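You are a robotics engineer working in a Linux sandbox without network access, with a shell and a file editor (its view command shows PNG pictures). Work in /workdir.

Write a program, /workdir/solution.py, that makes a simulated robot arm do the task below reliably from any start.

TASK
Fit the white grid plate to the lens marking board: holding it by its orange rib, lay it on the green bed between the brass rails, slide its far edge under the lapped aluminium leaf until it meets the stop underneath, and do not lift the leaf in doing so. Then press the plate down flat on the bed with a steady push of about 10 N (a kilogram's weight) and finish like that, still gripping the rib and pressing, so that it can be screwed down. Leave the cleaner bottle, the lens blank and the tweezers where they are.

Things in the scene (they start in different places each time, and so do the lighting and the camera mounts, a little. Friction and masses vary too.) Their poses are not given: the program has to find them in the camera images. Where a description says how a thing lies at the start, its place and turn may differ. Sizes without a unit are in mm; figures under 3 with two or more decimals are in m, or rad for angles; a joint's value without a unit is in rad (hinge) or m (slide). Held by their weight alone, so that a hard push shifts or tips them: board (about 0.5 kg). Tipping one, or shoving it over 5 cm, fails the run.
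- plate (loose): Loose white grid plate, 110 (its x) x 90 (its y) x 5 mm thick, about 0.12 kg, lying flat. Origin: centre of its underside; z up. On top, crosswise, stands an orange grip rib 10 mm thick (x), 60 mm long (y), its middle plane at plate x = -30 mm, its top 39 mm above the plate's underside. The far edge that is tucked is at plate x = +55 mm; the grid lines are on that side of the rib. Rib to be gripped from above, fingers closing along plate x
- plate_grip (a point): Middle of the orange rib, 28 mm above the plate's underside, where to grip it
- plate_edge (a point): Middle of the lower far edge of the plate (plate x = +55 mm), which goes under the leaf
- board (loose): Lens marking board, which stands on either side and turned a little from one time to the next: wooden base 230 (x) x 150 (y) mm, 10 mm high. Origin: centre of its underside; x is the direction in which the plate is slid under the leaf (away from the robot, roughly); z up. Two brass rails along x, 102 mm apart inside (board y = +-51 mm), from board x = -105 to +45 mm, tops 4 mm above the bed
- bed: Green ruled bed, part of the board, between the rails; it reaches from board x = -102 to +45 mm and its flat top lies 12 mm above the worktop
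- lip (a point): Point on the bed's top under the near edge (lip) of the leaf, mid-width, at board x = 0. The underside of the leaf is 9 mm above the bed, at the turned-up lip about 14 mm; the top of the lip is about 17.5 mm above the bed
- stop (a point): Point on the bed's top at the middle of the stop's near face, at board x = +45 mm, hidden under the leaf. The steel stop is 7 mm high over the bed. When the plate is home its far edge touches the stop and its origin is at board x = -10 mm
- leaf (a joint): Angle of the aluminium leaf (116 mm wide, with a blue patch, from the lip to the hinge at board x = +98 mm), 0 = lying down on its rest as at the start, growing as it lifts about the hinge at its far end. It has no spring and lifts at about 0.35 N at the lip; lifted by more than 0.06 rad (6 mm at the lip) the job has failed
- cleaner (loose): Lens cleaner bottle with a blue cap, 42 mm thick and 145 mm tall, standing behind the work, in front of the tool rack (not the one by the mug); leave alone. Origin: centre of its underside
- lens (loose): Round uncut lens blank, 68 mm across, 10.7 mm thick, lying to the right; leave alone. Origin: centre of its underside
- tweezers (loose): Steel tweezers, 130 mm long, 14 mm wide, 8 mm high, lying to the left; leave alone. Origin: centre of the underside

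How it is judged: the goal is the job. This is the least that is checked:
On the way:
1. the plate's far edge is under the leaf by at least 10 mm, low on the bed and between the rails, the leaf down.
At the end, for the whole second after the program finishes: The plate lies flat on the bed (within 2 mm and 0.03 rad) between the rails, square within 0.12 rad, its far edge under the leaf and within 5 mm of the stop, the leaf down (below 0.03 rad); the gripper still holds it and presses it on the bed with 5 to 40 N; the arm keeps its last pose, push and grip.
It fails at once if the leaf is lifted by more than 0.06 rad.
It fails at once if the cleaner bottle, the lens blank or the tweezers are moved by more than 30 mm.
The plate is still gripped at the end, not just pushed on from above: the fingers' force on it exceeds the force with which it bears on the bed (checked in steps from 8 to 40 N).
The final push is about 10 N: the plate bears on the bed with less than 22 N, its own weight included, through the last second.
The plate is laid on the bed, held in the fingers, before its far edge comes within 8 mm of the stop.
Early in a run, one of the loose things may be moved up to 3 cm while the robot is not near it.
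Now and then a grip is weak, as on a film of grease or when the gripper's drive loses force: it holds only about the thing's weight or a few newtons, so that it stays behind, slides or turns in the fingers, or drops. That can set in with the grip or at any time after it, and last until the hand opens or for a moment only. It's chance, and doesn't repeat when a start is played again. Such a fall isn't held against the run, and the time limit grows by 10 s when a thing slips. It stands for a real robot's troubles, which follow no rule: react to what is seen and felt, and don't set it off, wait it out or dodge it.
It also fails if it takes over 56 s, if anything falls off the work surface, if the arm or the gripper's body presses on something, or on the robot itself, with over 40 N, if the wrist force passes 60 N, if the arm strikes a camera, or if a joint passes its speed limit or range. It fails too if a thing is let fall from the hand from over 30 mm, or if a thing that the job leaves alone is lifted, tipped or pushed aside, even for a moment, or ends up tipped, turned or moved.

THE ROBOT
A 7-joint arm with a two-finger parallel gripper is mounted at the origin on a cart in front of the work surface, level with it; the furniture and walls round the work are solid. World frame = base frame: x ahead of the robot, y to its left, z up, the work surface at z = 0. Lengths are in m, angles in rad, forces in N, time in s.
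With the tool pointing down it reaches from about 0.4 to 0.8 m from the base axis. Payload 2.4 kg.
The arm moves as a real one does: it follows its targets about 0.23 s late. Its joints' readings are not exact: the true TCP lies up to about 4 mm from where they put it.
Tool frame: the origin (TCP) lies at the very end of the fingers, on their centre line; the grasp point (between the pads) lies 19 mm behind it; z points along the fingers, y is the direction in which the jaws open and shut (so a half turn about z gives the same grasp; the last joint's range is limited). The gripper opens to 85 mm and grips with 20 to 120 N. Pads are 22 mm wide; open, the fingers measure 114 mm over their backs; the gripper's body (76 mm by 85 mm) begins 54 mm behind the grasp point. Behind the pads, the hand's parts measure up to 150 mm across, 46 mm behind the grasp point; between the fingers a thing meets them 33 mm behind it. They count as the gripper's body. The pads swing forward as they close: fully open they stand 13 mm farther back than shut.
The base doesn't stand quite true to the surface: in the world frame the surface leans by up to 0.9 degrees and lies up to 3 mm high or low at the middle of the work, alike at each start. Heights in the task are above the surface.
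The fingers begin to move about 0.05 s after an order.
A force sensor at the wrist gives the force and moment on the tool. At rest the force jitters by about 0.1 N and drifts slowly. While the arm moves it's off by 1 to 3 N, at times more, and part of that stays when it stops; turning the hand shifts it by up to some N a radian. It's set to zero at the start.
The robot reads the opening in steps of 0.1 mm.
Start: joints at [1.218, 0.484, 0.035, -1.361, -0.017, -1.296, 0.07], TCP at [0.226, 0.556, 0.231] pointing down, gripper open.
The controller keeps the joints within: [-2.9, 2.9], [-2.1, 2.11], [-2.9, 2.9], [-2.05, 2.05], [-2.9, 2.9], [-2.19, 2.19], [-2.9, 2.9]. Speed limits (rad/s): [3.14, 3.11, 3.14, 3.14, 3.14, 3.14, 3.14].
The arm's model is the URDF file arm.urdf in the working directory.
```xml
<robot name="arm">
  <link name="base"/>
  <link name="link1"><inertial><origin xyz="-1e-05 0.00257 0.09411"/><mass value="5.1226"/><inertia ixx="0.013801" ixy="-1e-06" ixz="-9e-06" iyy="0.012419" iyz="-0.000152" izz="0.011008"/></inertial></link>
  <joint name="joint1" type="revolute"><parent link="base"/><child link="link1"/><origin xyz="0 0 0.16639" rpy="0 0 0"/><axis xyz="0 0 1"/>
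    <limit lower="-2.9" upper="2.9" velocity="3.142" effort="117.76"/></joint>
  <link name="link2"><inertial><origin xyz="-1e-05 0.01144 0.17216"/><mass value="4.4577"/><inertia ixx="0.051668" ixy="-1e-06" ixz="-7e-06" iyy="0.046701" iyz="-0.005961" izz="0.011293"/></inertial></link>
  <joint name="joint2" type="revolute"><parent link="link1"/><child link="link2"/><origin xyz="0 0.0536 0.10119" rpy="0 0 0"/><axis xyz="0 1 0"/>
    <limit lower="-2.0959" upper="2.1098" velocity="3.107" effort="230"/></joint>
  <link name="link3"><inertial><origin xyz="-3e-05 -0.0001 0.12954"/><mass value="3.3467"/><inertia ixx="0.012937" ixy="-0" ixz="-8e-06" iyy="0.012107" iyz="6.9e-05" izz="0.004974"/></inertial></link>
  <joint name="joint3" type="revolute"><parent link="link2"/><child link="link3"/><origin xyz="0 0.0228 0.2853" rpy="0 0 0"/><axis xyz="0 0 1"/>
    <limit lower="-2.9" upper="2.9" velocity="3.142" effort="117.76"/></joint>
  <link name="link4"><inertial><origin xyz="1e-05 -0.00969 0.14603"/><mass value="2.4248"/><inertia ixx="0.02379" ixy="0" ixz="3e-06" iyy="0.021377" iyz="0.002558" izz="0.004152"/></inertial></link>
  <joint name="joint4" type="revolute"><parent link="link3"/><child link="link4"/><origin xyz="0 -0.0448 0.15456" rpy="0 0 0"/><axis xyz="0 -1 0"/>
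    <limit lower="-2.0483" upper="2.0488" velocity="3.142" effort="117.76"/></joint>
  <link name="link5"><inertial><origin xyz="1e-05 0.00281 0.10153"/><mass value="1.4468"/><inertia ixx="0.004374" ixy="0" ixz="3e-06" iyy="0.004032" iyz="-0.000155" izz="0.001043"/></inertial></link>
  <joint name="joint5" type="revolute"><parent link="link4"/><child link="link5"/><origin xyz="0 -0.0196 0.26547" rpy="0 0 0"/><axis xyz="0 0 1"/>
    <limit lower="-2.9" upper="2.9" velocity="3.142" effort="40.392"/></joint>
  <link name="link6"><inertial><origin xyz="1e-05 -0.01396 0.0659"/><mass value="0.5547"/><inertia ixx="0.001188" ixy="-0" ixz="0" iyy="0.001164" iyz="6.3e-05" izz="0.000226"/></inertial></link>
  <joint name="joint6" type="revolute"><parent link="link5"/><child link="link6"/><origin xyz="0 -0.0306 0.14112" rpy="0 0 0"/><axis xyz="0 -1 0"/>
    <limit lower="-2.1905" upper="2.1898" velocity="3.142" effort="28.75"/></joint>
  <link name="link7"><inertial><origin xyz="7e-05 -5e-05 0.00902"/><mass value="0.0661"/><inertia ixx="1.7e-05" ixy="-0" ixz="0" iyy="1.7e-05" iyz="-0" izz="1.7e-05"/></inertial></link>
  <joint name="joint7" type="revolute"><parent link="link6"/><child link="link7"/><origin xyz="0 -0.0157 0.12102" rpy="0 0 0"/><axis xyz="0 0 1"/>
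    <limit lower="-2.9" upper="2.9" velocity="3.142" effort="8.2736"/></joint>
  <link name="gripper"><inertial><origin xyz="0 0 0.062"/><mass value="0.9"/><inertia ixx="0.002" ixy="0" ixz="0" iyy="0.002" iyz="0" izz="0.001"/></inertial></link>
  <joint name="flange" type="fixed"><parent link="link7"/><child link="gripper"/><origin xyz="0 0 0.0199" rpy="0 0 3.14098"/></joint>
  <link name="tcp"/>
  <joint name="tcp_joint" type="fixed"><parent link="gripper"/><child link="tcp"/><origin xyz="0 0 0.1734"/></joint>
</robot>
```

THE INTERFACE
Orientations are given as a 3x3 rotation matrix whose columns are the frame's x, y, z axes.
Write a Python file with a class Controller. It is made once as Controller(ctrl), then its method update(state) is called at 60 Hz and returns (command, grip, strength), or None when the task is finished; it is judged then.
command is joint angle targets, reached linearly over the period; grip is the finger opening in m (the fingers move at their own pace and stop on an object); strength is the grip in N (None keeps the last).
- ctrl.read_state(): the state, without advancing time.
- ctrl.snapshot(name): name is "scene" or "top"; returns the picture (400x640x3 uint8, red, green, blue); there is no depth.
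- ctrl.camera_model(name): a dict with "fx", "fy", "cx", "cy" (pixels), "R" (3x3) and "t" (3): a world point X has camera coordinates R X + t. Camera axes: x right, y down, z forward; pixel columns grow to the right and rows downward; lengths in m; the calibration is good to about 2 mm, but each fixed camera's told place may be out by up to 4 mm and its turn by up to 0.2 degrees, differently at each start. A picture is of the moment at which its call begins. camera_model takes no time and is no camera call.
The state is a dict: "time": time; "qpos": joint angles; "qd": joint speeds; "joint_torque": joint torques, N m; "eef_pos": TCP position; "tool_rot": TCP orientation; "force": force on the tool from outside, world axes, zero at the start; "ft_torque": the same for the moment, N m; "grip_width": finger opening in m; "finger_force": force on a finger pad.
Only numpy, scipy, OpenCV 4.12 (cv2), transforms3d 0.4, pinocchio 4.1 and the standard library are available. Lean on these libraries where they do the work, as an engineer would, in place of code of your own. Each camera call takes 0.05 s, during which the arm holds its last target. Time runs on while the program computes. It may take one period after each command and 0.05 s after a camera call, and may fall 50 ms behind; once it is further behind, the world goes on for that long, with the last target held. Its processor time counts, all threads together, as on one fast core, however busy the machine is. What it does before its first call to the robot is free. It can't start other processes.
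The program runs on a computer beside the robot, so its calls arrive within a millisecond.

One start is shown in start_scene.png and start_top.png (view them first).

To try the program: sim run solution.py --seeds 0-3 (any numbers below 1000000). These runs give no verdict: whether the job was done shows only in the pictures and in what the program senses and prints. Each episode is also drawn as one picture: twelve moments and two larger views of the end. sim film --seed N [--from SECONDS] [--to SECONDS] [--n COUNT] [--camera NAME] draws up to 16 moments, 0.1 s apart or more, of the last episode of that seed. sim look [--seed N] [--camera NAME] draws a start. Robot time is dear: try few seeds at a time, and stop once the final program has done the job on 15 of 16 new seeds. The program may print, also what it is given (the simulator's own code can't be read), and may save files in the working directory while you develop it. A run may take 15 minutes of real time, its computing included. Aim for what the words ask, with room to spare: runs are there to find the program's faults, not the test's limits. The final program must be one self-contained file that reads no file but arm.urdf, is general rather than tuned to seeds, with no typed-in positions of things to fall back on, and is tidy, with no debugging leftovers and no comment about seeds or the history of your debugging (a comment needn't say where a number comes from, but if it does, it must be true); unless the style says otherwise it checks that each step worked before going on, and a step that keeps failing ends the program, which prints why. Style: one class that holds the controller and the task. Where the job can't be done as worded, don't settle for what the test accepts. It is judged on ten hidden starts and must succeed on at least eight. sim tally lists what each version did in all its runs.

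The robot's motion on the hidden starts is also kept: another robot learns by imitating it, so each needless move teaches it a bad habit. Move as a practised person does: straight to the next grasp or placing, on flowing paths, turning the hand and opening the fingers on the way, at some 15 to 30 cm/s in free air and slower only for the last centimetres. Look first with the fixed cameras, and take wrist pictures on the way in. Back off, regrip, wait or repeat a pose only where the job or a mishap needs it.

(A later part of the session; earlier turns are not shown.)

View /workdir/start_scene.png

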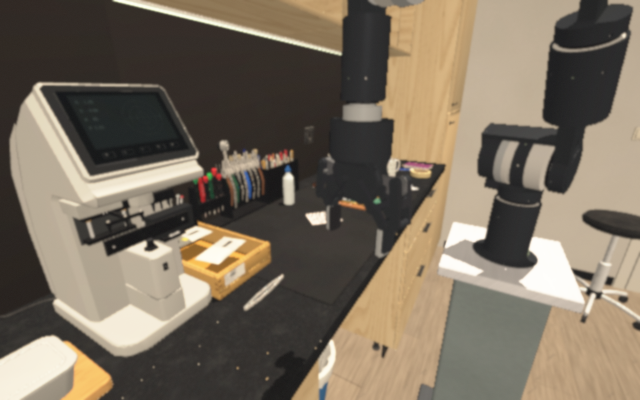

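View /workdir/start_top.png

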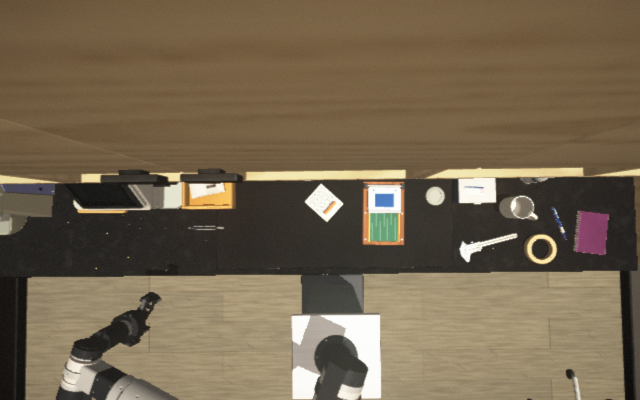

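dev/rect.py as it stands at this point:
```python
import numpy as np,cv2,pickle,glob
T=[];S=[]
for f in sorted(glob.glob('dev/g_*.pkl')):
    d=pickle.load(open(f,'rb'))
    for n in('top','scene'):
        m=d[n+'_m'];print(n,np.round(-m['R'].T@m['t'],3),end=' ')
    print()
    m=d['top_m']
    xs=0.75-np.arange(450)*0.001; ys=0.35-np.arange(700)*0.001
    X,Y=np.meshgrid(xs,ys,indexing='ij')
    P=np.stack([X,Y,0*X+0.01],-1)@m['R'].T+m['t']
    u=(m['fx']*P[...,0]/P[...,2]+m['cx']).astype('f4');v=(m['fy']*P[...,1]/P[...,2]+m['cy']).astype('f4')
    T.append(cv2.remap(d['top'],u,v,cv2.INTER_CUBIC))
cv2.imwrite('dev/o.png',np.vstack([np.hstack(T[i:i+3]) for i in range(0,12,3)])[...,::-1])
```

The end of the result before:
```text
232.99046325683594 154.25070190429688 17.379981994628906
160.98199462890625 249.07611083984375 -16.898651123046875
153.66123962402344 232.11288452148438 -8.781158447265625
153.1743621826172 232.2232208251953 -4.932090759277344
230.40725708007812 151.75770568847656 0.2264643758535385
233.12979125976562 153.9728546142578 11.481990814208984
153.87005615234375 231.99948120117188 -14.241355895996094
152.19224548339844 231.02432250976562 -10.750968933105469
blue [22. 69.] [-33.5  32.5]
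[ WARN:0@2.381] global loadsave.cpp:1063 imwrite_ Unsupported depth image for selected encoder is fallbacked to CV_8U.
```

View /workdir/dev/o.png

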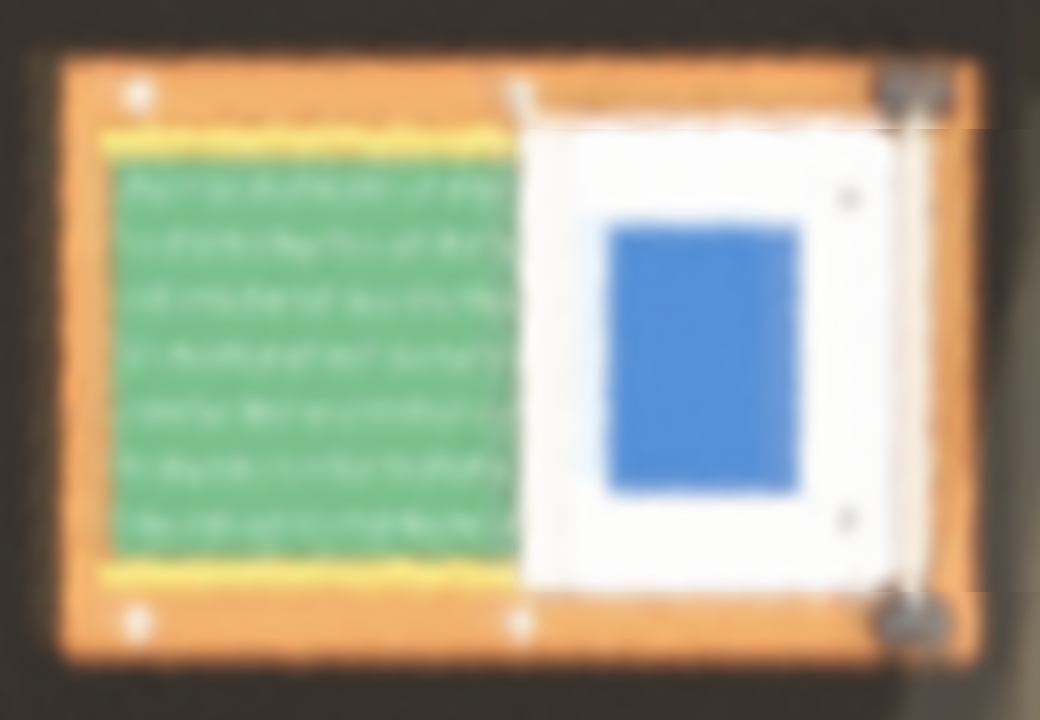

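```bash
cd /workdir; cat > dev/base.py <<'E'
"""Fit the grid plate to the lens marking board and hold it pressed on the bed."""
from pathlib import Path
from types import SimpleNamespace

import cv2
import numpy as np
import pinocchio as pin
from scipy.optimize import linprog

DT = 1 / 60

# Shapes as boxes in the thing's own frame: colour, lower corner, upper corner.
PLATE = [("white", (-0.055, -0.045, 0.0), (0.055, 0.045, 0.005)),
         ("orange", (-0.035, -0.030, 0.005), (-0.025, 0.030, 0.039))]
BOARD = [("orange", (-0.115, -0.075, 0.0), (0.115, 0.075, 0.010)),
         ("green", (-0.102, -0.051, 0.0119), (0.0, 0.051, 0.012)),
         ("blue", (0.023, -0.034, 0.0229), (0.071, 0.034, 0.023))]
RIB_X = -0.030
BED_Z = 0.012
STOP_X = 0.045
NOSE_X = 0.055

# The part of the worktop that is searched, and the search grid's pitch.
AREA_X, AREA_Y, CELL = (0.28, 0.78), (-0.44, 0.44), 0.004


class Controller:
    def __init__(self, ctrl):
        cv2.setNumThreads(1)
        self.ctrl = ctrl
        urdf = Path(__file__).with_name("arm.urdf")
        self.model = pin.buildModelFromUrdf(str(urdf) if urdf.exists() else "arm.urdf")
        self.data = self.model.createData()
        self.tcp = self.model.getFrameId("tcp")
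        self.shelf_x = None
        self.scene_shift = np.zeros(2)
        self.scene_shift_sigma = 2.0
        self.board = self.plate = None

    # ------------------------------------------------------------------ vision

    @staticmethod
    def flat_pose(x, y, z, yaw):
        return pin.SE3(pin.rpy.rpyToMatrix(0.0, 0.0, float(yaw)), np.array([x, y, z], float))

    @staticmethod
    def yaw_of(pose):
        return np.arctan2(pose.rotation[1, 0], pose.rotation[0, 0])

    @staticmethod
    def placed(pose, points):
        return np.asarray(points) @ pose.rotation.T + pose.translation

    def project(self, view, points):
        """Pixels and depths of world points."""
        p = points @ view.R.T + view.t
        pixels = view.f * p[..., :2] / p[..., 2:] + view.c
        return pixels + (self.scene_shift if view.name == "scene" else 0.0), p[..., 2]

    @staticmethod
    def sample(image, pixels):
        return cv2.remap(image, pixels.astype(np.float32), None, cv2.INTER_LINEAR)

    def take_view(self, name):
        """A picture, split into colour contrasts and colour classes, with what hides the work."""
        state = self.ctrl.read_state()
        cam = self.ctrl.camera_model(name)
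        r, g, b = cv2.split(self.ctrl.snapshot(name).astype(np.float32))
        low, high = cv2.min(cv2.min(r, g), b), cv2.max(cv2.max(r, g), b) + 1
        view = SimpleNamespace(name=name, R=np.array(cam["R"]), t=np.array(cam["t"]), state=state,
                               f=np.array([cam["fx"], cam["fy"]]), c=np.array([cam["cx"], cam["cy"]]))
        view.contrast = {"white": low, "orange": r - b, "green": g - r, "blue": b - r}
        view.has = {"white": (low > 105) & (low > 0.72 * high),
                    "orange": (r > 100) & (b < 0.68 * r) & (g < 0.86 * r),
                    "green": (g > 55) & (r < 0.85 * g) & (b < 0.93 * g),
                    "blue": (b > 80) & (r < 0.7 * b) & (g < 0.9 * b)}
        view.seen = np.ones(r.shape, np.uint8)
        self.mask_arm(view)
        if name == "top":
            self.mask_shelf(view, high)
        return view

    def mask_arm(self, view):
        pin.framesForwardKinematics(self.model, self.data, view.state["qpos"])
        joint = [frame.translation.copy() for frame in self.data.oMi]
        hand, w = self.data.oMf[self.tcp], view.state["grip_width"] / 2
        parts = [(joint[2], joint[4], 0.075), (joint[4], joint[5], 0.07), (joint[5], joint[6], 0.055),
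                 (joint[6], joint[7], 0.05), (joint[7], hand.act(np.array([0, 0, -0.11])), 0.045)]
        for side in (-1, 1):
            tip, knee, root = self.placed(hand, [(0, side * (w + 0.007), -0.01), (0, side * (w + 0.012), -0.045),
                                                 (0, side * 0.05, -0.085)])
            parts += [(tip, knee, 0.015), (knee, root, 0.022)]
        for a, b, radius in parts:
            pixels, depth = self.project(view, np.array([a, b]))
            if depth.min() > 0.1:
                a, b = pixels.round().astype(int).tolist()
                cv2.line(view.seen, a, b, 0, int(2 * radius * view.f[0] / depth.min()) + 1)

    def mask_shelf(self, view, brightness):
        """The wall shelf hides the back of the dark worktop from above."""
        if self.shelf_x is None:
            xs = np.arange(0.5, AREA_X[1], 0.002)
            grid = np.stack(np.meshgrid(xs, np.linspace(-0.3, 0.3, 60), [0.0], indexing="ij"), -1)[:, :, 0]
            darkest = np.percentile(self.sample(brightness, self.project(view, grid)[0]), 20, axis=1)
            light = darkest > darkest[:10].mean() + 30
            self.shelf_x = xs[light.argmax()] - 0.004 if light.any() else AREA_X[1]
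        corners = np.array([(self.shelf_x, -1, 0), (self.shelf_x, 1, 0), (1.2, 1, 0), (1.2, -1, 0)])
        cv2.fillConvexPoly(view.seen, self.project(view, corners)[0].round().astype(np.int32), 0)

    def outline(self, view, pose, lo, hi):
        """A box's silhouette: its corners in the thing's frame, and their pixels."""
        corners = np.array([(x, y, z) for x in (lo[0], hi[0]) for y in (lo[1], hi[1]) for z in (lo[2], hi[2])])
        pixels = self.project(view, self.placed(pose, corners))[0]
        hull = cv2.convexHull(pixels.astype(np.float32), returnPoints=False)[:, 0]
        return corners[hull], pixels[hull]

    def agreement(self, views, shape, pose):
        """How many pixels show the colours that the shape has at this pose, less those that don't."""
        total = 0.0
        for view in views:
            outlines = [self.outline(view, pose, lo, hi)[1] for _, lo, hi in shape]
            x, y, w, h = cv2.boundingRect(np.vstack(outlines).astype(np.float32))
            window = np.s_[max(y, 0):max(y + h, 0), max(x, 0):max(x + w, 0)]
            seen = view.seen[window]
            if not seen.size:
                continue
            label = np.zeros_like(seen)
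            for k, pixels in enumerate(outlines, 1):
                cv2.fillConvexPoly(label, ((pixels - (max(x, 0), max(y, 0))) * 16).astype(np.int32), k, shift=4)
            for k, (colour, _, _) in enumerate(shape, 1):
                match = view.has[colour][window][(label == k) & (seen > 0)]
                weight = 3.0 if shape is PLATE and colour == "orange" else 1.0
                total += weight * (1.5 * match.sum() - 0.5 * match.size)
        return total

    def search(self, views, shape, z, yaws, near=None, span=0.05):
        """Coarse pose of a level shape, by matching it against the views laid out on the worktop."""
        half = int(np.abs([box[1:] for box in shape]).max() * 1.35 / CELL)
        limits = (AREA_X, AREA_Y) if near is None else [(c - span - half * CELL, c + span + half * CELL) for c in near[:2]]
        x, y = np.meshgrid(*[np.arange(lo, hi, CELL) for lo, hi in limits], indexing="ij")
        u, v = np.meshgrid(*[np.arange(-half, half + 1) * CELL] * 2, indexing="ij")
        layers = []
        for colour, lo, hi in shape:
            evidence = np.zeros(x.shape, np.float32)
            for view in views:
                if view.name == "scene" and colour != "white":
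                    continue
                pixels = self.project(view, np.stack([x, y, np.full_like(x, z + hi[2])], -1))[0]
                vote = 2 * self.sample(view.has[colour].astype(np.float32), pixels) - 1
                if view.name == "scene":
                    vote = 0.5 * (vote + self.sample(view.has["orange"].astype(np.float32), pixels))
                evidence += vote * self.sample(view.seen, pixels)
            layers.append(evidence)
        yield
        best, best_score = None, 0.0
        for n, yaw in enumerate(yaws):
            along, across = u * np.cos(yaw) + v * np.sin(yaw), v * np.cos(yaw) - u * np.sin(yaw)
            covered, score = np.zeros(u.shape, bool), 0.0
            for evidence, (_, lo, hi) in zip(layers[::-1], shape[::-1]):
                inside = (along >= lo[0]) & (along <= hi[0]) & (across >= lo[1]) & (across <= hi[1]) & ~covered
                covered |= inside
                score = score + cv2.matchTemplate(evidence, inside.astype(np.float32), cv2.TM_CCORR)
            if shape is PLATE and near is None:
                centres = np.stack([x, y, 0 * x], -1)[half:-half, half:-half]
                on_board = np.abs(self.placed(self.board.inverse(), centres)[..., :2]) < (0.13, 0.09)
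                score[on_board.all(-1)] = -np.inf
            i, j = np.unravel_index(score.argmax(), score.shape)
            pose = self.flat_pose(x[i + half, j + half], y[i + half, j + half], z, yaw)
            agreement = self.agreement(views, shape, pose)
            if agreement > best_score:
                best, best_score = pose, agreement
            if n % 4 == 3:
                yield
        return best

    def edges(self, view, shape, pose, reach):
        """Points on the shape's outlines, their normals in the picture, and the edge pixels found there."""
        found = []
        steps = np.arange(-reach - 1.5, reach + 1.6, 0.5)
        for colour, lo, hi in shape:
            corners, pixels = self.outline(view, pose, lo, hi)
            points, normals = [], []
            for k in range(len(corners)):
                side = pixels[k] - pixels[k - 1]
                length = np.hypot(*side)
                if length > 5:
                    share = np.arange(2, length - 1.9, 1.5)[:, None] / length
                    normal = np.array([side[1], -side[0]]) / length
                    points.append(corners[k - 1] + share * (corners[k] - corners[k - 1]))
                    normals.append(np.tile(normal * np.sign(normal @ (pixels[k] - pixels.mean(0))), (len(share), 1)))
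            if not points:
                continue
            points, normals = np.vstack(points), np.vstack(normals)
            centres = self.project(view, self.placed(pose, points))[0]
            probes = centres[:, None] + steps[:, None] * normals[:, None]
            profile = self.sample(view.contrast[colour], probes)
            fall = np.maximum(profile[:, :-2] - profile[:, 2:], 0)
            peak = fall[:, 2:-2].argmax(1) + 2
            rows, around = np.arange(len(peak))[:, None], peak[:, None] + np.arange(-2, 3)
            weights = fall[rows, around]
            offset = (weights * steps[1:-1][around]).sum(1) / (weights.sum(1) + 1e-6)
            hits = centres + offset[:, None] * normals
            inner, outer = (hits + d * normals for d in (-1.3, 1.3))
            good = (weights[:, 2] > 12) & (weights[:, 2] >= weights.max(1))
            good &= self.sample(view.has[colour].view(np.uint8), inner[None])[0] > 0
            good &= self.sample(view.seen, np.stack([inner, outer])).all(0)
            found.append((points[good], normals[good], hits[good]))
        return [np.vstack(part) for part in zip(*found)]

    def fit(self, views, shape, pose, sigma):
        """Refine a pose on the edges in the pictures; sigma is the prior spread in the thing's frame.

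        The scene camera's small offset against the top camera is estimated along with it.
        Returns the pose and the spread that is left.
        """
        start, start_shift = pose, self.scene_shift.copy()
        prior = 1 / np.r_[sigma, [self.scene_shift_sigma] * 2] ** 2
        for reach, scale in ((4, 2.5), (2.5, 1.0), (1.5, 0.5)):
            edges = [self.edges(view, shape, pose, reach) for view in views]
            for _ in range(2):
                hessian = np.diag(prior)
                gradient = -prior * np.r_[pin.log6(start.actInv(pose)).vector, self.scene_shift - start_shift]
                for view, (points, normals, hits) in zip(views, edges):
                    pixels, depth = self.project(view, self.placed(pose, points))
                    residual = ((hits - pixels) * normals).sum(1)
                    slope = np.c_[normals * view.f, -(normals * (pixels - view.c)).sum(1)] / depth[:, None]
                    slope = slope @ view.R @ pose.rotation
                    jacobian = np.c_[slope, np.cross(points, slope), normals * (view.name == "scene")]
                    weight = (4.0 if view.name == "top" else 1.0) / (1 + (residual / scale) ** 2) ** 2
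                    hessian += jacobian.T @ (jacobian * weight[:, None])
                    gradient += jacobian.T @ (residual * weight)
                step = np.linalg.solve(hessian, gradient)
                pose = pose * pin.exp6(step[:6])
                self.scene_shift = self.scene_shift + step[6:]
            yield
        spread = np.sqrt(np.diag(np.linalg.inv(hessian)))
        if shape is BOARD:
            self.scene_shift_sigma = max(spread[6:].max(), 0.3)
        else:
            self.scene_shift = start_shift
        return pose, spread[:6]
E
cat > dev/vis.py <<'E'
import sys,pickle,glob,time,numpy as np,cv2,os
sys.path.insert(0,'dev');from base import *
class Fake:
    def __init__(s,d):s.d=d
    def read_state(s):return s.d['state']
    def camera_model(s,n):return s.d[n+'_m']
    def snapshot(s,n):return s.d[n]
def run(g):
    try:
        while 1:next(g)
    except StopIteration as e:return e.value
def draw(c,v,img,things,box,k=4):
    x0,y0,x1,y1=box
    im=img.copy();im[v.seen==0]=im[v.seen==0]//2+np.array([40,0,40],'u1')
    im=cv2.resize(im[y0:y1,x0:x1],None,fx=k,fy=k,interpolation=cv2.INTER_CUBIC)
    for sh,p in things:
        for _,lo,hi in sh:
            px=c.outline(v,p,lo,hi)[1]
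            cv2.polylines(im,[(((px-(x0,y0)+.5)*k-.5)*16).astype('i4')],True,(255,0,0),1,cv2.LINE_AA,4)
    return im
if __name__=='__main__':
  T=[]
  for f in sorted(glob.glob(sys.argv[1])):
    d=pickle.load(open(f,'rb'));c=Controller(Fake(d));t0=time.process_time()
    V=[c.take_view(n) for n in('top','scene')];t1=time.process_time()
    sg=[.02,.02,1e-5,1e-5,1e-5,.2]
    b=run(c.search(V[:1],BOARD,0,np.arange(-.6,.61,.1)));t2=time.process_time()
    c.board,sb=run(c.fit(V,BOARD,b,sg));t3=time.process_time()
    p=run(c.search(V,PLATE,0,np.arange(0,6.28,np.pi/18)));t4=time.process_time()
    p,sp=run(c.fit(V,PLATE,p,sg))
    print(f,np.round(np.diff([t0,t1,t2,t3,t4]),3),'shelf %.3f'%c.shelf_x,c.scene_shift.round(1),round(c.scene_shift_sigma,2),c.board.translation.round(3)[:2],p.translation.round(3)[:2],(sp[[0,1,5]]*1e3).round(1),c.agreement(V,BOARD,c.board),c.agreement(V,PLATE,p))
    th=[(BOARD,c.board),(PLATE,p)]
    T.append(np.hstack([draw(c,V[0],d['top'],th,(225,160,445,270),3),draw(c,V[1],d['scene'],th,(260,160,380,270),3)]))
  if len(T)%2:T.append(T[0]*0)
  cv2.imwrite('dev/o.png',np.vstack([np.hstack(T[i:i+2]) for i in range(0,len(T),2)])[...,::-1])
E
python dev/vis.py 'dev/g_*.pkl'; cp dev/o.png dev/o1.png;  python dev/vis.py 'dev/h_*.pkl'
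```

View /workdir/dev/o.png

View /workdir/dev/o1.png

```text
dev/g_00.pkl [0.03  0.029 0.017 0.121] shelf 0.650 [ 2.3 -0.3] 0.34 [0.582 0.184] [ 0.517 -0.018] [ 0.3  0.5 11.8] 2184.0 1230.5
dev/g_01.pkl [0.025 0.042 0.021 0.142] shelf 0.638 [-0.7 -0.4] 0.7 [ 0.53  -0.188] [0.447 0.113] [0.3 0.4 9.8] 1565.5 1731.0
dev/g_02.pkl [0.023 0.044 0.022 0.149] shelf 0.658 [0.7 1.4] 0.56 [ 0.471 -0.181] [0.419 0.157] [ 0.4  0.5 13.7] 1353.5 1535.5
dev/g_03.pkl [0.019 0.042 0.021 0.137] shelf 0.642 [-1.4 -1.3] 0.6 [ 0.536 -0.132] [0.516 0.134] [ 0.4  0.4 12.1] 1469.0 1150.5
dev/g_04.pkl [0.023 0.035 0.018 0.13 ] shelf 0.636 [-0.5 -1.6] 0.41 [0.516 0.106] [ 0.519 -0.184] [ 0.5  0.5 12.7] 1706.0 869.5
dev/g_05.pkl [0.016 0.036 0.019 0.148] shelf 0.660 [ 0.3 -1.3] 0.92 [ 0.475 -0.2  ] [0.481 0.296] [ 0.4  0.4 10.8] 1357.0 1982.0
dev/g_06.pkl [0.022 0.043 0.021 0.146] shelf 0.656 [-0.8 -1. ] 0.34 [0.485 0.133] [ 0.57 -0.26] [ 0.4  0.4 11. ] 2261.5 808.5
dev/g_07.pkl [0.026 0.045 0.019 0.142] shelf 0.640 [ 1.1 -0.2] 1.1 [ 0.52  -0.209] [0.475 0.171] [ 0.4  0.4 10.3] 1367.5 1657.5
dev/g_08.pkl [0.016 0.028 0.013 0.099] shelf 0.664 [-1.1 -1.5] 0.3 [0.48  0.209] [ 0.522 -0.211] [ 0.5  0.5 13.8] 2333.5 740.0
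dev/g_09.pkl [0.017 0.026 0.011 0.102] shelf 0.674 [ 0.9 -0.2] 0.63 [ 0.564 -0.141] [0.657 0.051] [ 0.4  0.5 13.4] 1437.5 1017.5
dev/g_10.pkl [0.017 0.027 0.012 0.128] shelf 0.650 [ 0.9 -0.5] 0.31 [0.518 0.186] [ 0.474 -0.258] [ 0.4  0.4 11.1] 2296.0 797.5
dev/g_11.pkl [0.021 0.033 0.014 0.109] shelf 0.656 [-0.6 -0.3] 1.05 [ 0.491 -0.187] [0.509 0.2  ] [ 0.3  0.4 10. ] 1481.0 1563.5
dev/h_20.pkl [0.041 0.039 0.02  0.113] shelf 0.634 [-1.  -0.6] 0.56 [0.45  0.075] [ 0.611 -0.194] [ 0.4  0.4 11.9] 1544.0 1074.0
dev/h_23.pkl [0.021 0.026 0.013 0.095] shelf 0.656 [0.3 0.2] 0.3 [0.591 0.187] [ 0.601 -0.291] [ 0.3  0.4 10.9] 2191.0 913.5
dev/h_30.pkl [0.015 0.026 0.013 0.095] shelf 0.664 [-2.5  0.1] 0.3 [0.494 0.252] [ 0.586 -0.295] [ 0.4  0.4 10.4] 2694.0 757.5
dev/h_37.pkl [0.018 0.027 0.011 0.104] shelf 0.646 [ 0.2 -1. ] 1.98 [ 0.573 -0.206] [0.625 0.094] [ 0.4  0.4 13.4] 1363.0 1017.5
dev/h_41.pkl [0.016 0.026 0.012 0.102] shelf 0.654 [ 0.6 -2.1] 0.4 [0.511 0.156] [0.702 0.372] [ 2.7  3.1 65.1] 2140.5 598.5
dev/h_47.pkl [0.014 0.025 0.012 0.097] shelf 0.662 [ 1.4 -1.5] 0.35 [0.494 0.181] [0.708 0.374] [ 2.4  3.1 63.9] 2443.5 613.5
dev/h_58.pkl [0.018 0.025 0.012 0.094] shelf 0.638 [ 1.  -0.3] 0.38 [0.551 0.031] [ 0.6   -0.175] [ 0.4  0.5 12.1] 1684.5 745.5
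dev/h_60.pkl [0.016 0.025 0.011 0.095] shelf 0.648 [ 0.1 -0.3] 0.51 [ 0.48  -0.242] [0.635 0.221] [ 0.5  0.4 12.2] 1473.5 1122.0
dev/h_70.pkl [0.016 0.025 0.012 0.098] shelf 0.660 [-0.2 -0.3] 0.3 [0.549 0.219] [ 0.467 -0.1  ] [ 0.3  0.4 10. ] 2164.5 1186.0
```

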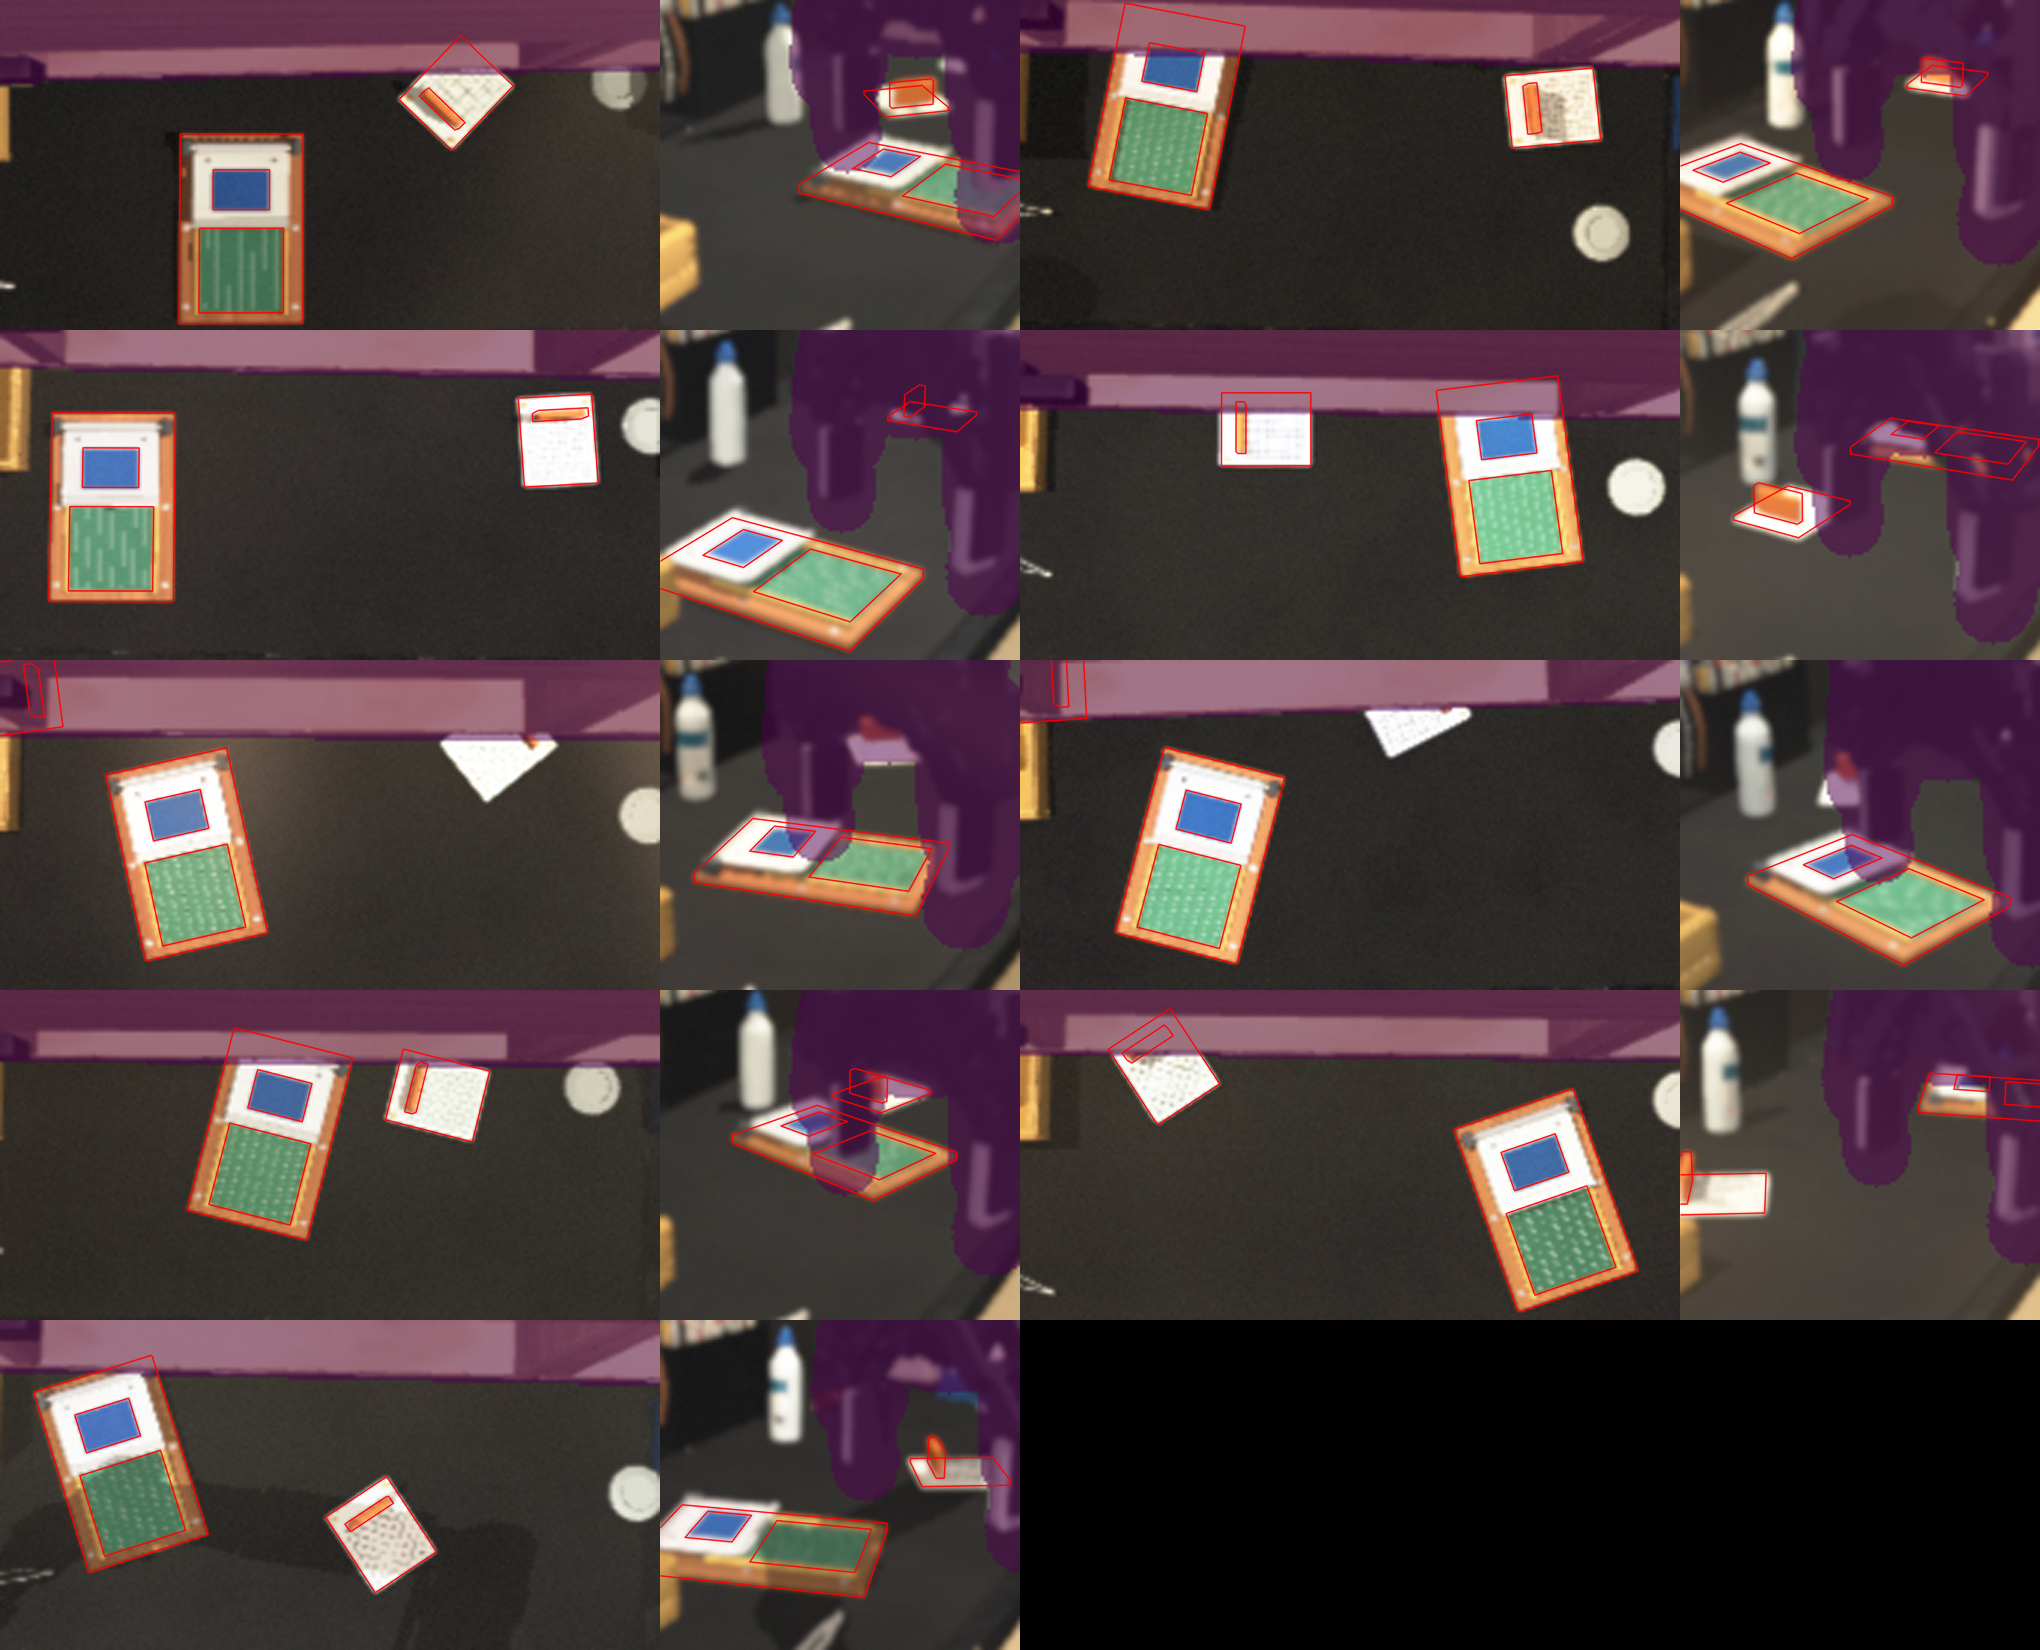

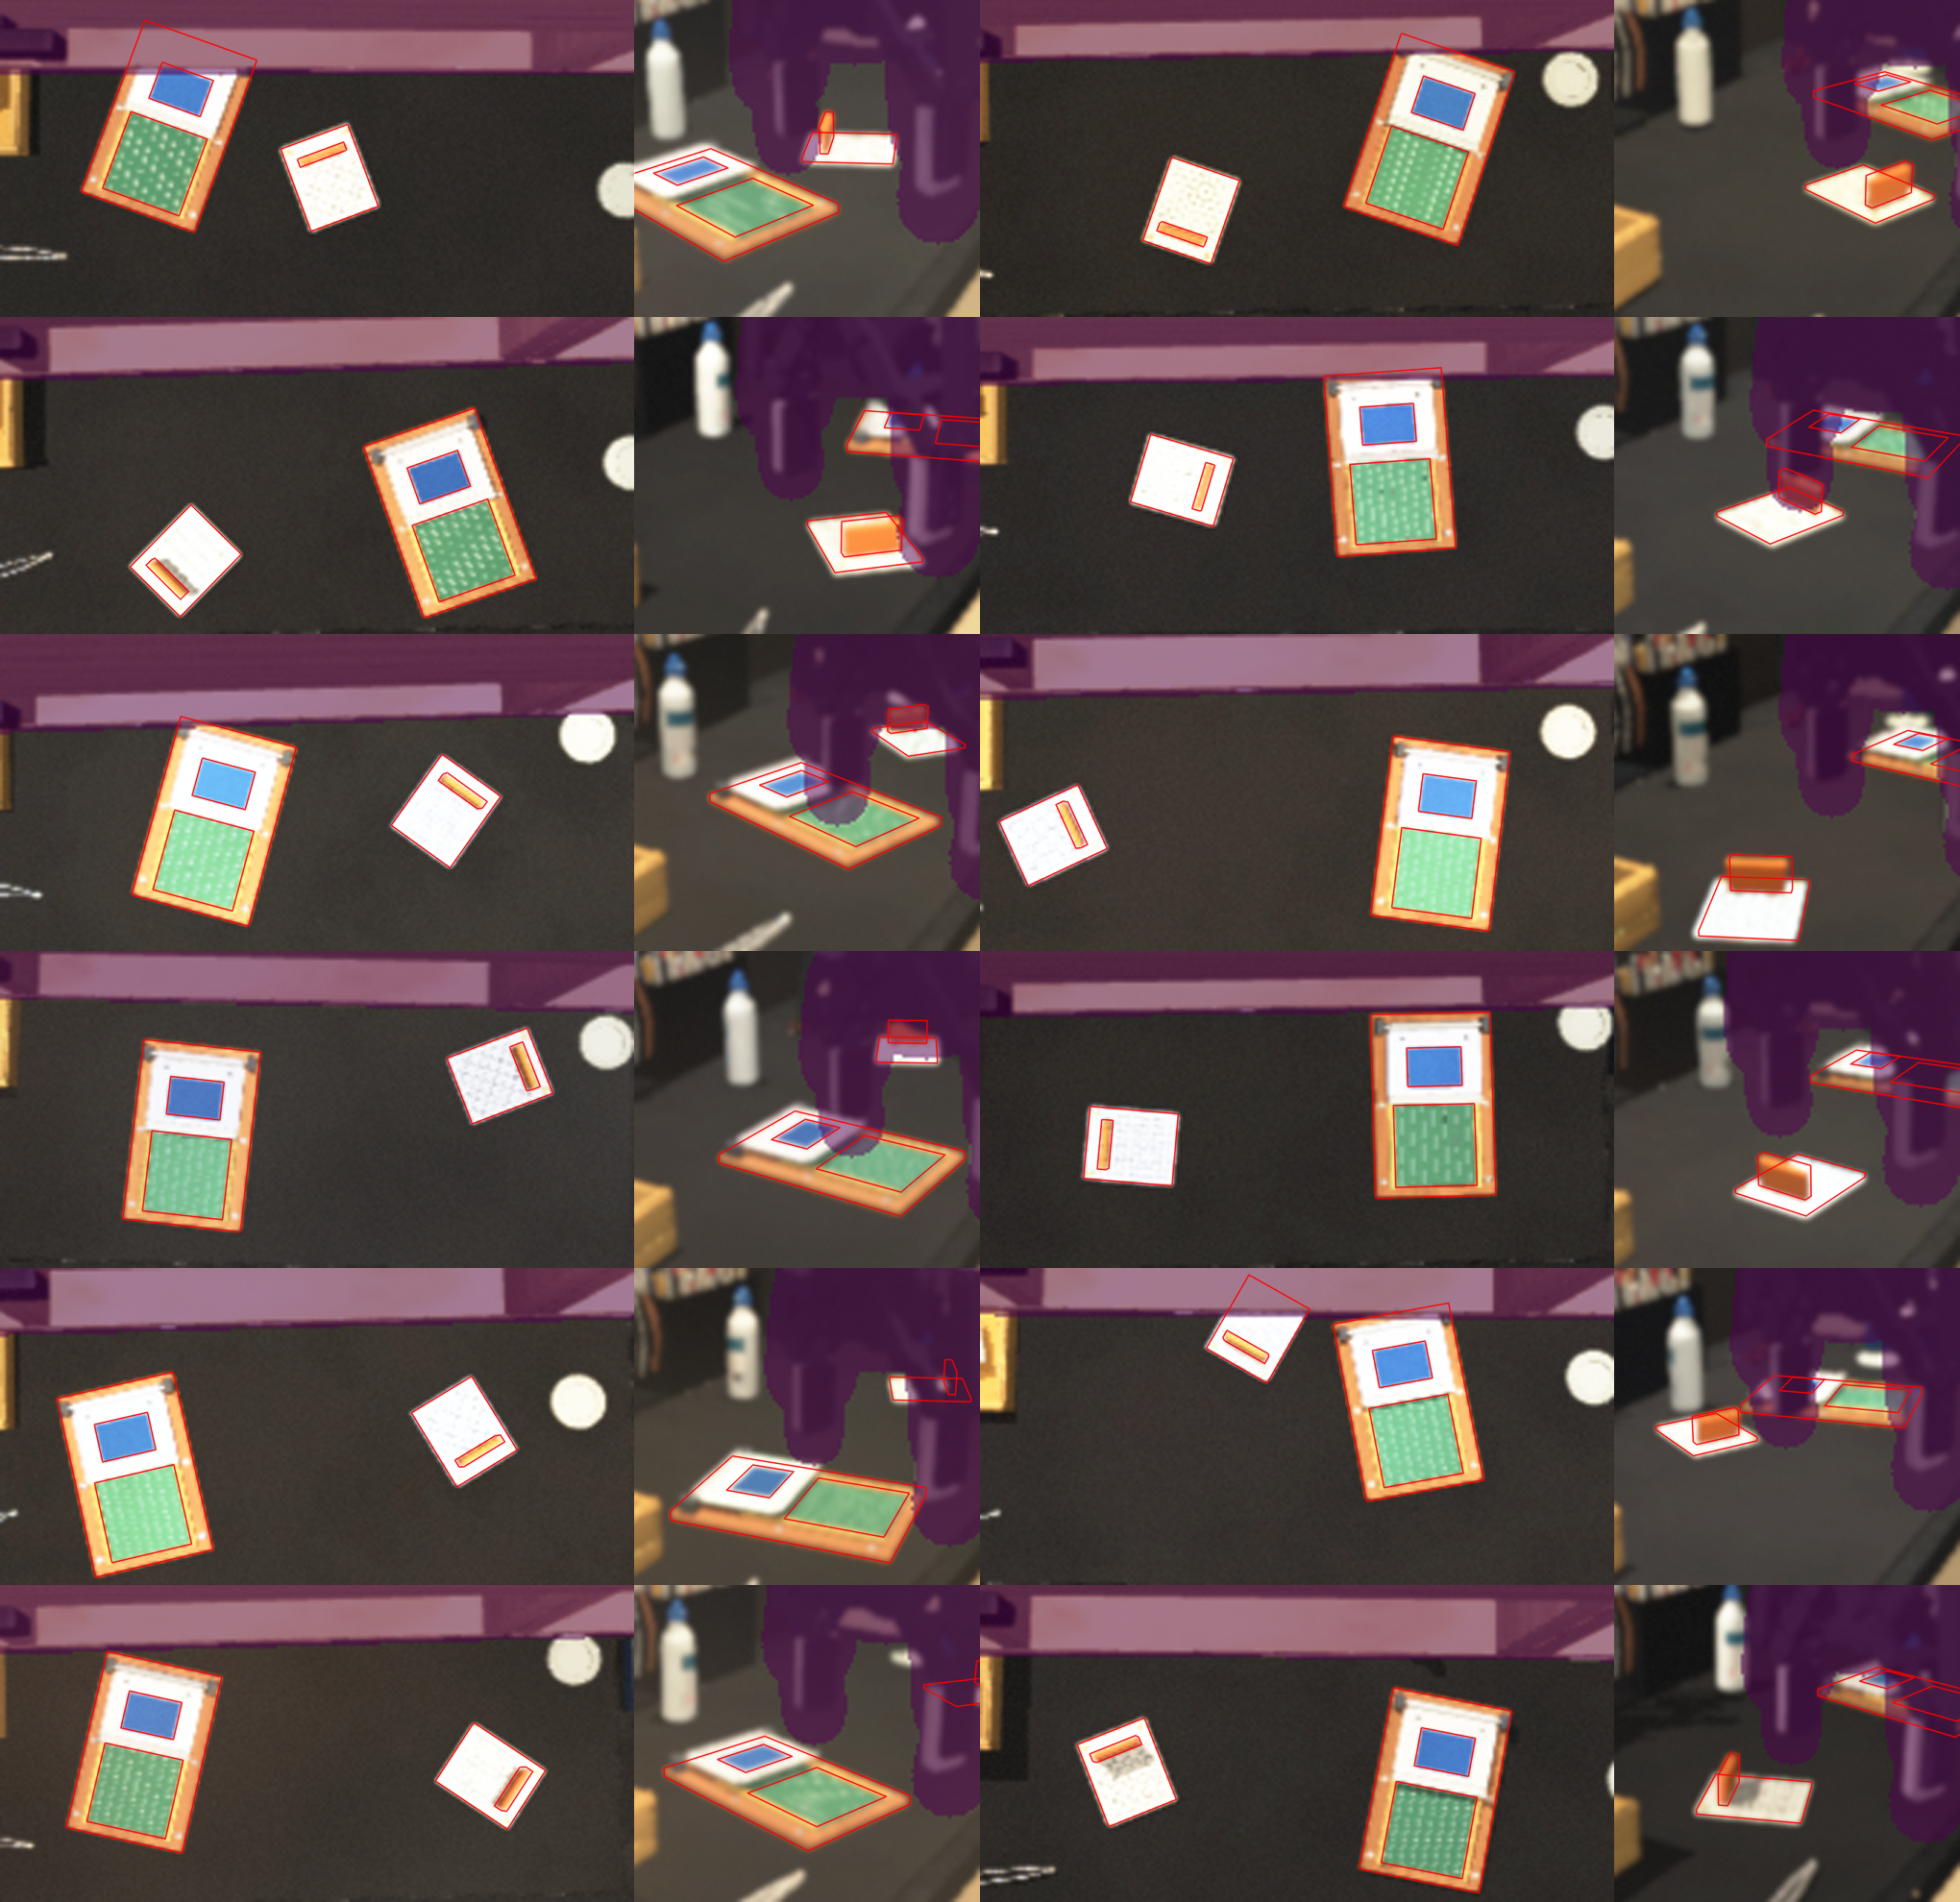

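```bash
cd /workdir; python - <<'E'
s=open('dev/base.py').read()
s=s.replace("""# The part of the worktop that is searched, and the search grid's pitch.
AREA_X, AREA_Y, CELL = (0.28, 0.78), (-0.44, 0.44), 0.004""","""# The part of the worktop that is searched for the things' centres, and the search grid's pitch.
AREA_X, AREA_Y, CELL = (0.35, 0.71), (-0.35, 0.34), 0.004""")
s=s.replace("""limits = (AREA_X, AREA_Y) if near is None else [(c - span - half * CELL, c + span + half * CELL) for c in near[:2]]
        x, y = np.meshgrid(*[np.arange(lo, hi, CELL) for lo, hi in limits], indexing="ij")""","""limits = (AREA_X, AREA_Y) if near is None else [(c - span, c + span) for c in near[:2]]
        x, y = np.meshgrid(*[np.arange(lo - half * CELL, hi + half * CELL, CELL) for lo, hi in limits], indexing="ij")""")
s=s.replace("xs = np.arange(0.5, AREA_X[1], 0.002)","xs = np.arange(0.5, 0.8, 0.002)").replace("else AREA_X[1]","else xs[-1]")
s=s.replace("total += weight * (1.5 * match.sum() - 0.5 * match.size)","total += weight * (2 * match.sum() - match.size) * pixel_area")
s=s.replace("            label = np.zeros_like(seen)\n","            label = np.zeros_like(seen)\n            pixel_area = (100 * self.project(view, pose.translation)[1] / view.f[0]) ** 2\n")
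s=s.replace("How many pixels show the colours that the shape has at this pose, less those that don't.","The area, in cm^2, that shows the colours the shape has at this pose, less the area that doesn't.")
s=s.replace("best, best_score = None, 0.0","best, best_score = None, -np.inf")
open('dev/base.py','w').write(s)
E
python dev/vis.py 'dev/[gh]_*.pkl' | cut -c1-170
cat > dev/exp_tail.py <<'E'

    # ---- motion
    def hand_pose(self, p):
        R = pin.exp3(np.array([p[4], p[5], 0.0])) @ pin.rpy.rpyToMatrix(np.pi, 0.0, p[3])
        return pin.SE3(R, p[:3].copy())
    def solve(self, p, q, n=2):
        goal = self.hand_pose(p); q = q.copy(); q[2] = p[6]; free=[0,1,3,4,5,6]
        for _ in range(n):
            J = pin.computeFrameJacobian(self.model, self.data, q, self.tcp, pin.LOCAL)[:, free]
            pin.framesForwardKinematics(self.model, self.data, q)
            q[free] += np.linalg.solve(J.T@J+1e-6*np.eye(6), J.T@pin.log6(self.data.oMf[self.tcp].actInv(goal)).vector)
        return q
    def move(self, goal, T, delay=0):
        self.moves.append((self.t+delay, T, goal-self.goal)); self.goal = goal.copy()
    def target(self, t):
        p = self.goal.copy()
        for t0,T,d in self.moves:
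            s=np.clip((t-t0)/T,0,1); p -= d*(1-s**3*(10-15*s+6*s*s))
        return p
    def wait(self,T):
        e=self.t+T
        while self.t<e: yield
    def look(self):
        V=[]
        for n in ('top','scene'):
            img=self.ctrl.snapshot; box={}
            class P:
                read_state=staticmethod(self.ctrl.read_state);camera_model=staticmethod(self.ctrl.camera_model)
                def snapshot(n): box['i']=img(n);return box['i']
            c=self.ctrl;self.ctrl=P;v=self.take_view(n);self.ctrl=c
            self.pics.append((n,v.state,c.camera_model(n),box['i']));V.append(v)
        return V
    def update(self, st):
        self.state=st; self.t=st['time']
        if not hasattr(self,'job'):
            self.q=st['qpos'].copy(); R=st['tool_rot']
            self.goal=np.r_[st['eef_pos'],np.arctan2(R[1,0],R[0,0]),0,0,self.q[2]]; self.moves=[]; self.grip=.085; self.log=[];self.pics=[];self.tag=''
            self.job=self.run()
        try: next(self.job)
        except StopIteration:
            import pickle,glob
            pickle.dump((self.log,self.pics),open('/workdir/dev/e_%d.pkl'%len(glob.glob('/workdir/dev/e_*')),'wb'));return None
        p=self.target(self.t+DT); self.q=self.solve(p,self.q)
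        self.log.append((st,p,self.q.copy(),self.tag))
        return self.q,self.grip,60
    def run(self):
        V=self.look(); sg=[.02,.02,1e-5,1e-5,1e-5,.2]
        b=yield from self.search(V[:1],BOARD,0,np.arange(-.6,.61,.1))
        self.board,_=yield from self.fit(V,BOARD,b,sg)
        p=yield from self.search(V,PLATE,0,np.arange(0,6.28,np.pi/18))
        p,_=yield from self.fit(V,PLATE,p,sg)
        print(self.t,self.board.translation,self.yaw_of(self.board),p.translation,self.yaw_of(p))
        turn=(self.yaw_of(self.board)-self.yaw_of(p)+np.pi)%(2*np.pi)-np.pi
        g=min([self.yaw_of(self.board)+s*np.pi/2-turn for s in(-1,1)],key=abs)
        G=np.r_[p.act(np.array([RIB_X,0,.07])),g,0,0,-.6]
        self.move(G,3.0);self.grip=.04
        yield from self.wait(1.3); self.look()
        yield from self.wait(2.2); self.look()
        G[2]=.02;self.move(G,.8);yield from self.wait(1.3);self.tag='close'
        self.grip=0;yield from self.wait(1.0);self.look()
        def guarded(v,lim,n=400):
            f0=self.state['force'].copy()
            for _ in range(n):
                if np.linalg.norm(self.state['force']-f0)>lim:break
                self.goal[:3]+=v*DT;yield
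        self.tag='lift';G[2]=.07;self.move(G,.8)
        H=np.r_[self.board.act(np.array([-.1,0,.07])),g+turn,0,0,-.6];self.move(H,2,.4)
        yield from self.wait(3);self.look()
        H[2]=.044;self.move(H,.6);yield from self.wait(1.2);self.look()
        self.tag='down';yield from guarded(np.array([0,0,-.008]),3)
        self.tag='hold';yield from self.wait(1);self.look()
        self.goal[2]+=.001;yield from self.wait(1)
        self.tag='slide';yield from guarded(self.board.rotation[:,0]*.02,6,225)
        self.tag='hold';yield from self.wait(1);self.look()
        for k in range(4):
            if self.state['force'][2]<15:self.goal[2]-=.0005
            yield from self.wait(.7)
E
cat dev/base.py dev/exp_tail.py > exp.py; sim run exp.py --seeds 3
```

```text
dev/g_00.pkl [0.031 0.041 0.013 0.099] shelf 0.650 [ 2.3 -0.3] 0.33 [0.582 0.184] [ 0.517 -0.018] [ 0.3  0.5 11.8] 192.01004603899588 152.95981829093063
dev/g_01.pkl [0.046 0.04  0.012 0.1  ] shelf 0.638 [-0.7 -0.5] 0.71 [ 0.53  -0.188] [0.447 0.113] [0.3 0.4 9.9] 143.3479048905643 190.89377134869807
dev/g_02.pkl [0.022 0.044 0.013 0.1  ] shelf 0.658 [0.6 1.4] 0.56 [ 0.471 -0.181] [0.419 0.157] [ 0.4  0.5 13.8] 111.25455085089654 151.36933244984175
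dev/g_03.pkl [0.017 0.047 0.013 0.102] shelf 0.642 [-1.4 -1.3] 0.58 [ 0.536 -0.132] [0.516 0.134] [ 0.4  0.4 12.1] 136.74035309063808 134.24179528645078
dev/g_04.pkl [0.017 0.043 0.013 0.099] shelf 0.636 [-0.6 -1.6] 0.41 [0.516 0.106] [ 0.519 -0.184] [ 0.5  0.5 13. ] 112.47926972368668 101.74090354166135
dev/g_05.pkl [0.02  0.059 0.022 0.139] shelf 0.660 [ 0.3 -1.3] 0.98 [ 0.475 -0.2  ] [0.481 0.296] [ 0.4  0.4 10.9] 109.57448679783897 176.14667012321036
dev/g_06.pkl [0.018 0.04  0.013 0.099] shelf 0.656 [-0.8 -1. ] 0.33 [0.485 0.133] [ 0.57 -0.26] [ 0.4  0.4 11. ] 195.686833242775 103.12267398376105
dev/g_07.pkl [0.019 0.039 0.012 0.096] shelf 0.640 [ 1.4 -0.1] 0.97 [ 0.52  -0.209] [0.475 0.171] [ 0.4  0.4 10.2] 109.12708796026871 164.24392323873343
dev/g_08.pkl [0.017 0.042 0.013 0.098] shelf 0.664 [-1.1 -1.4] 0.3 [0.48  0.209] [ 0.522 -0.211] [ 0.5  0.5 13.6] 175.485470413112 90.88635232534637
dev/g_09.pkl [0.024 0.041 0.012 0.107] shelf 0.674 [ 0.9 -0.2] 0.68 [ 0.564 -0.142] [0.657 0.051] [ 0.4  0.5 13.4] 132.65566716067713 123.07142886252046
dev/g_10.pkl [0.016 0.039 0.013 0.097] shelf 0.650 [ 0.9 -0.5] 0.31 [0.518 0.186] [ 0.474 -0.258] [ 0.4  0.4 11. ] 186.4241380101655 102.17845754943072
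dev/g_11.pkl [0.046 0.037 0.011 0.099] shelf 0.656 [-0.6 -0.3] 1.06 [ 0.491 -0.187] [0.509 0.2  ] [ 0.3  0.4 10. ] 126.94879415081982 170.98890575994426
dev/h_20.pkl [0.015 0.041 0.012 0.095] shelf 0.634 [-1.1 -0.6] 0.59 [0.45  0.075] [ 0.611 -0.194] [ 0.4  0.4 11.9] 109.98812320020832 155.39062451526587
dev/h_23.pkl [0.015 0.041 0.012 0.094] shelf 0.656 [0.4 0.2] 0.31 [0.591 0.187] [ 0.601 -0.291] [ 0.3  0.4 10.9] 199.56059401502358 122.55885796539665
dev/h_30.pkl [0.015 0.04  0.013 0.096] shelf 0.664 [-2.4  0.1] 0.3 [0.494 0.252] [ 0.586 -0.295] [ 0.4  0.4 10.4] 210.9111666569624 94.8410158696813
dev/h_37.pkl [0.016 0.04  0.011 0.096] shelf 0.646 [ 0.2 -1. ] 1.98 [ 0.573 -0.206] [0.625 0.094] [ 0.4  0.4 13.4] 147.95571071547513 117.46279917735012
dev/h_41.pkl [0.014 0.041 0.012 0.099] shelf 0.654 [ 0.6 -2.1] 0.39 [0.511 0.156] [ 0.645 -0.224] [ 0.5  0.4 12.5] 172.57053024111244 54.06908333223781
dev/h_47.pkl [0.017 0.053 0.017 0.102] shelf 0.662 [ 1.4 -1.5] 0.36 [0.494 0.181] [ 0.668 -0.081] [ 0.6  0.4 13.9] 198.60953254565842 36.8339226254847
dev/h_58.pkl [0.015 0.04  0.013 0.117] shelf 0.638 [ 1.  -0.3] 0.37 [0.551 0.031] [ 0.6   -0.175] [ 0.4  0.5 12.2] 166.28591492021806 99.53584769900237
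dev/h_60.pkl [0.017 0.039 0.011 0.093] shelf 0.648 [ 0.1 -0.3] 0.51 [ 0.48  -0.242] [0.635 0.221] [ 0.5  0.4 12.1] 125.4243477075186 125.28692685070833
dev/h_70.pkl [0.015 0.042 0.013 0.099] shelf 0.660 [-0.2 -0.3] 0.3 [0.549 0.219] [ 0.467 -0.1  ] [ 0.3  0.4 10.1] 160.337907033267 156.27108705840172
seed 3: ran (19.43 s)
  peaks (forces smoothed over 0.04 s; joint_speed as a share of its limit): {'wrist_N': 24.17, 'joint_speed': 0.2}
  printed:
    0.4333 [ 5.36426066e-01 -1.31547459e-01 -7.92173233e-09] 0.0592975745490034 [ 5.16185953e-01  1.33686593e-01 -2.76863522e-08] 1.2725212875972183
seed 3 drawn, picture: /workdir/pics/film_24_3.png
1 run
```

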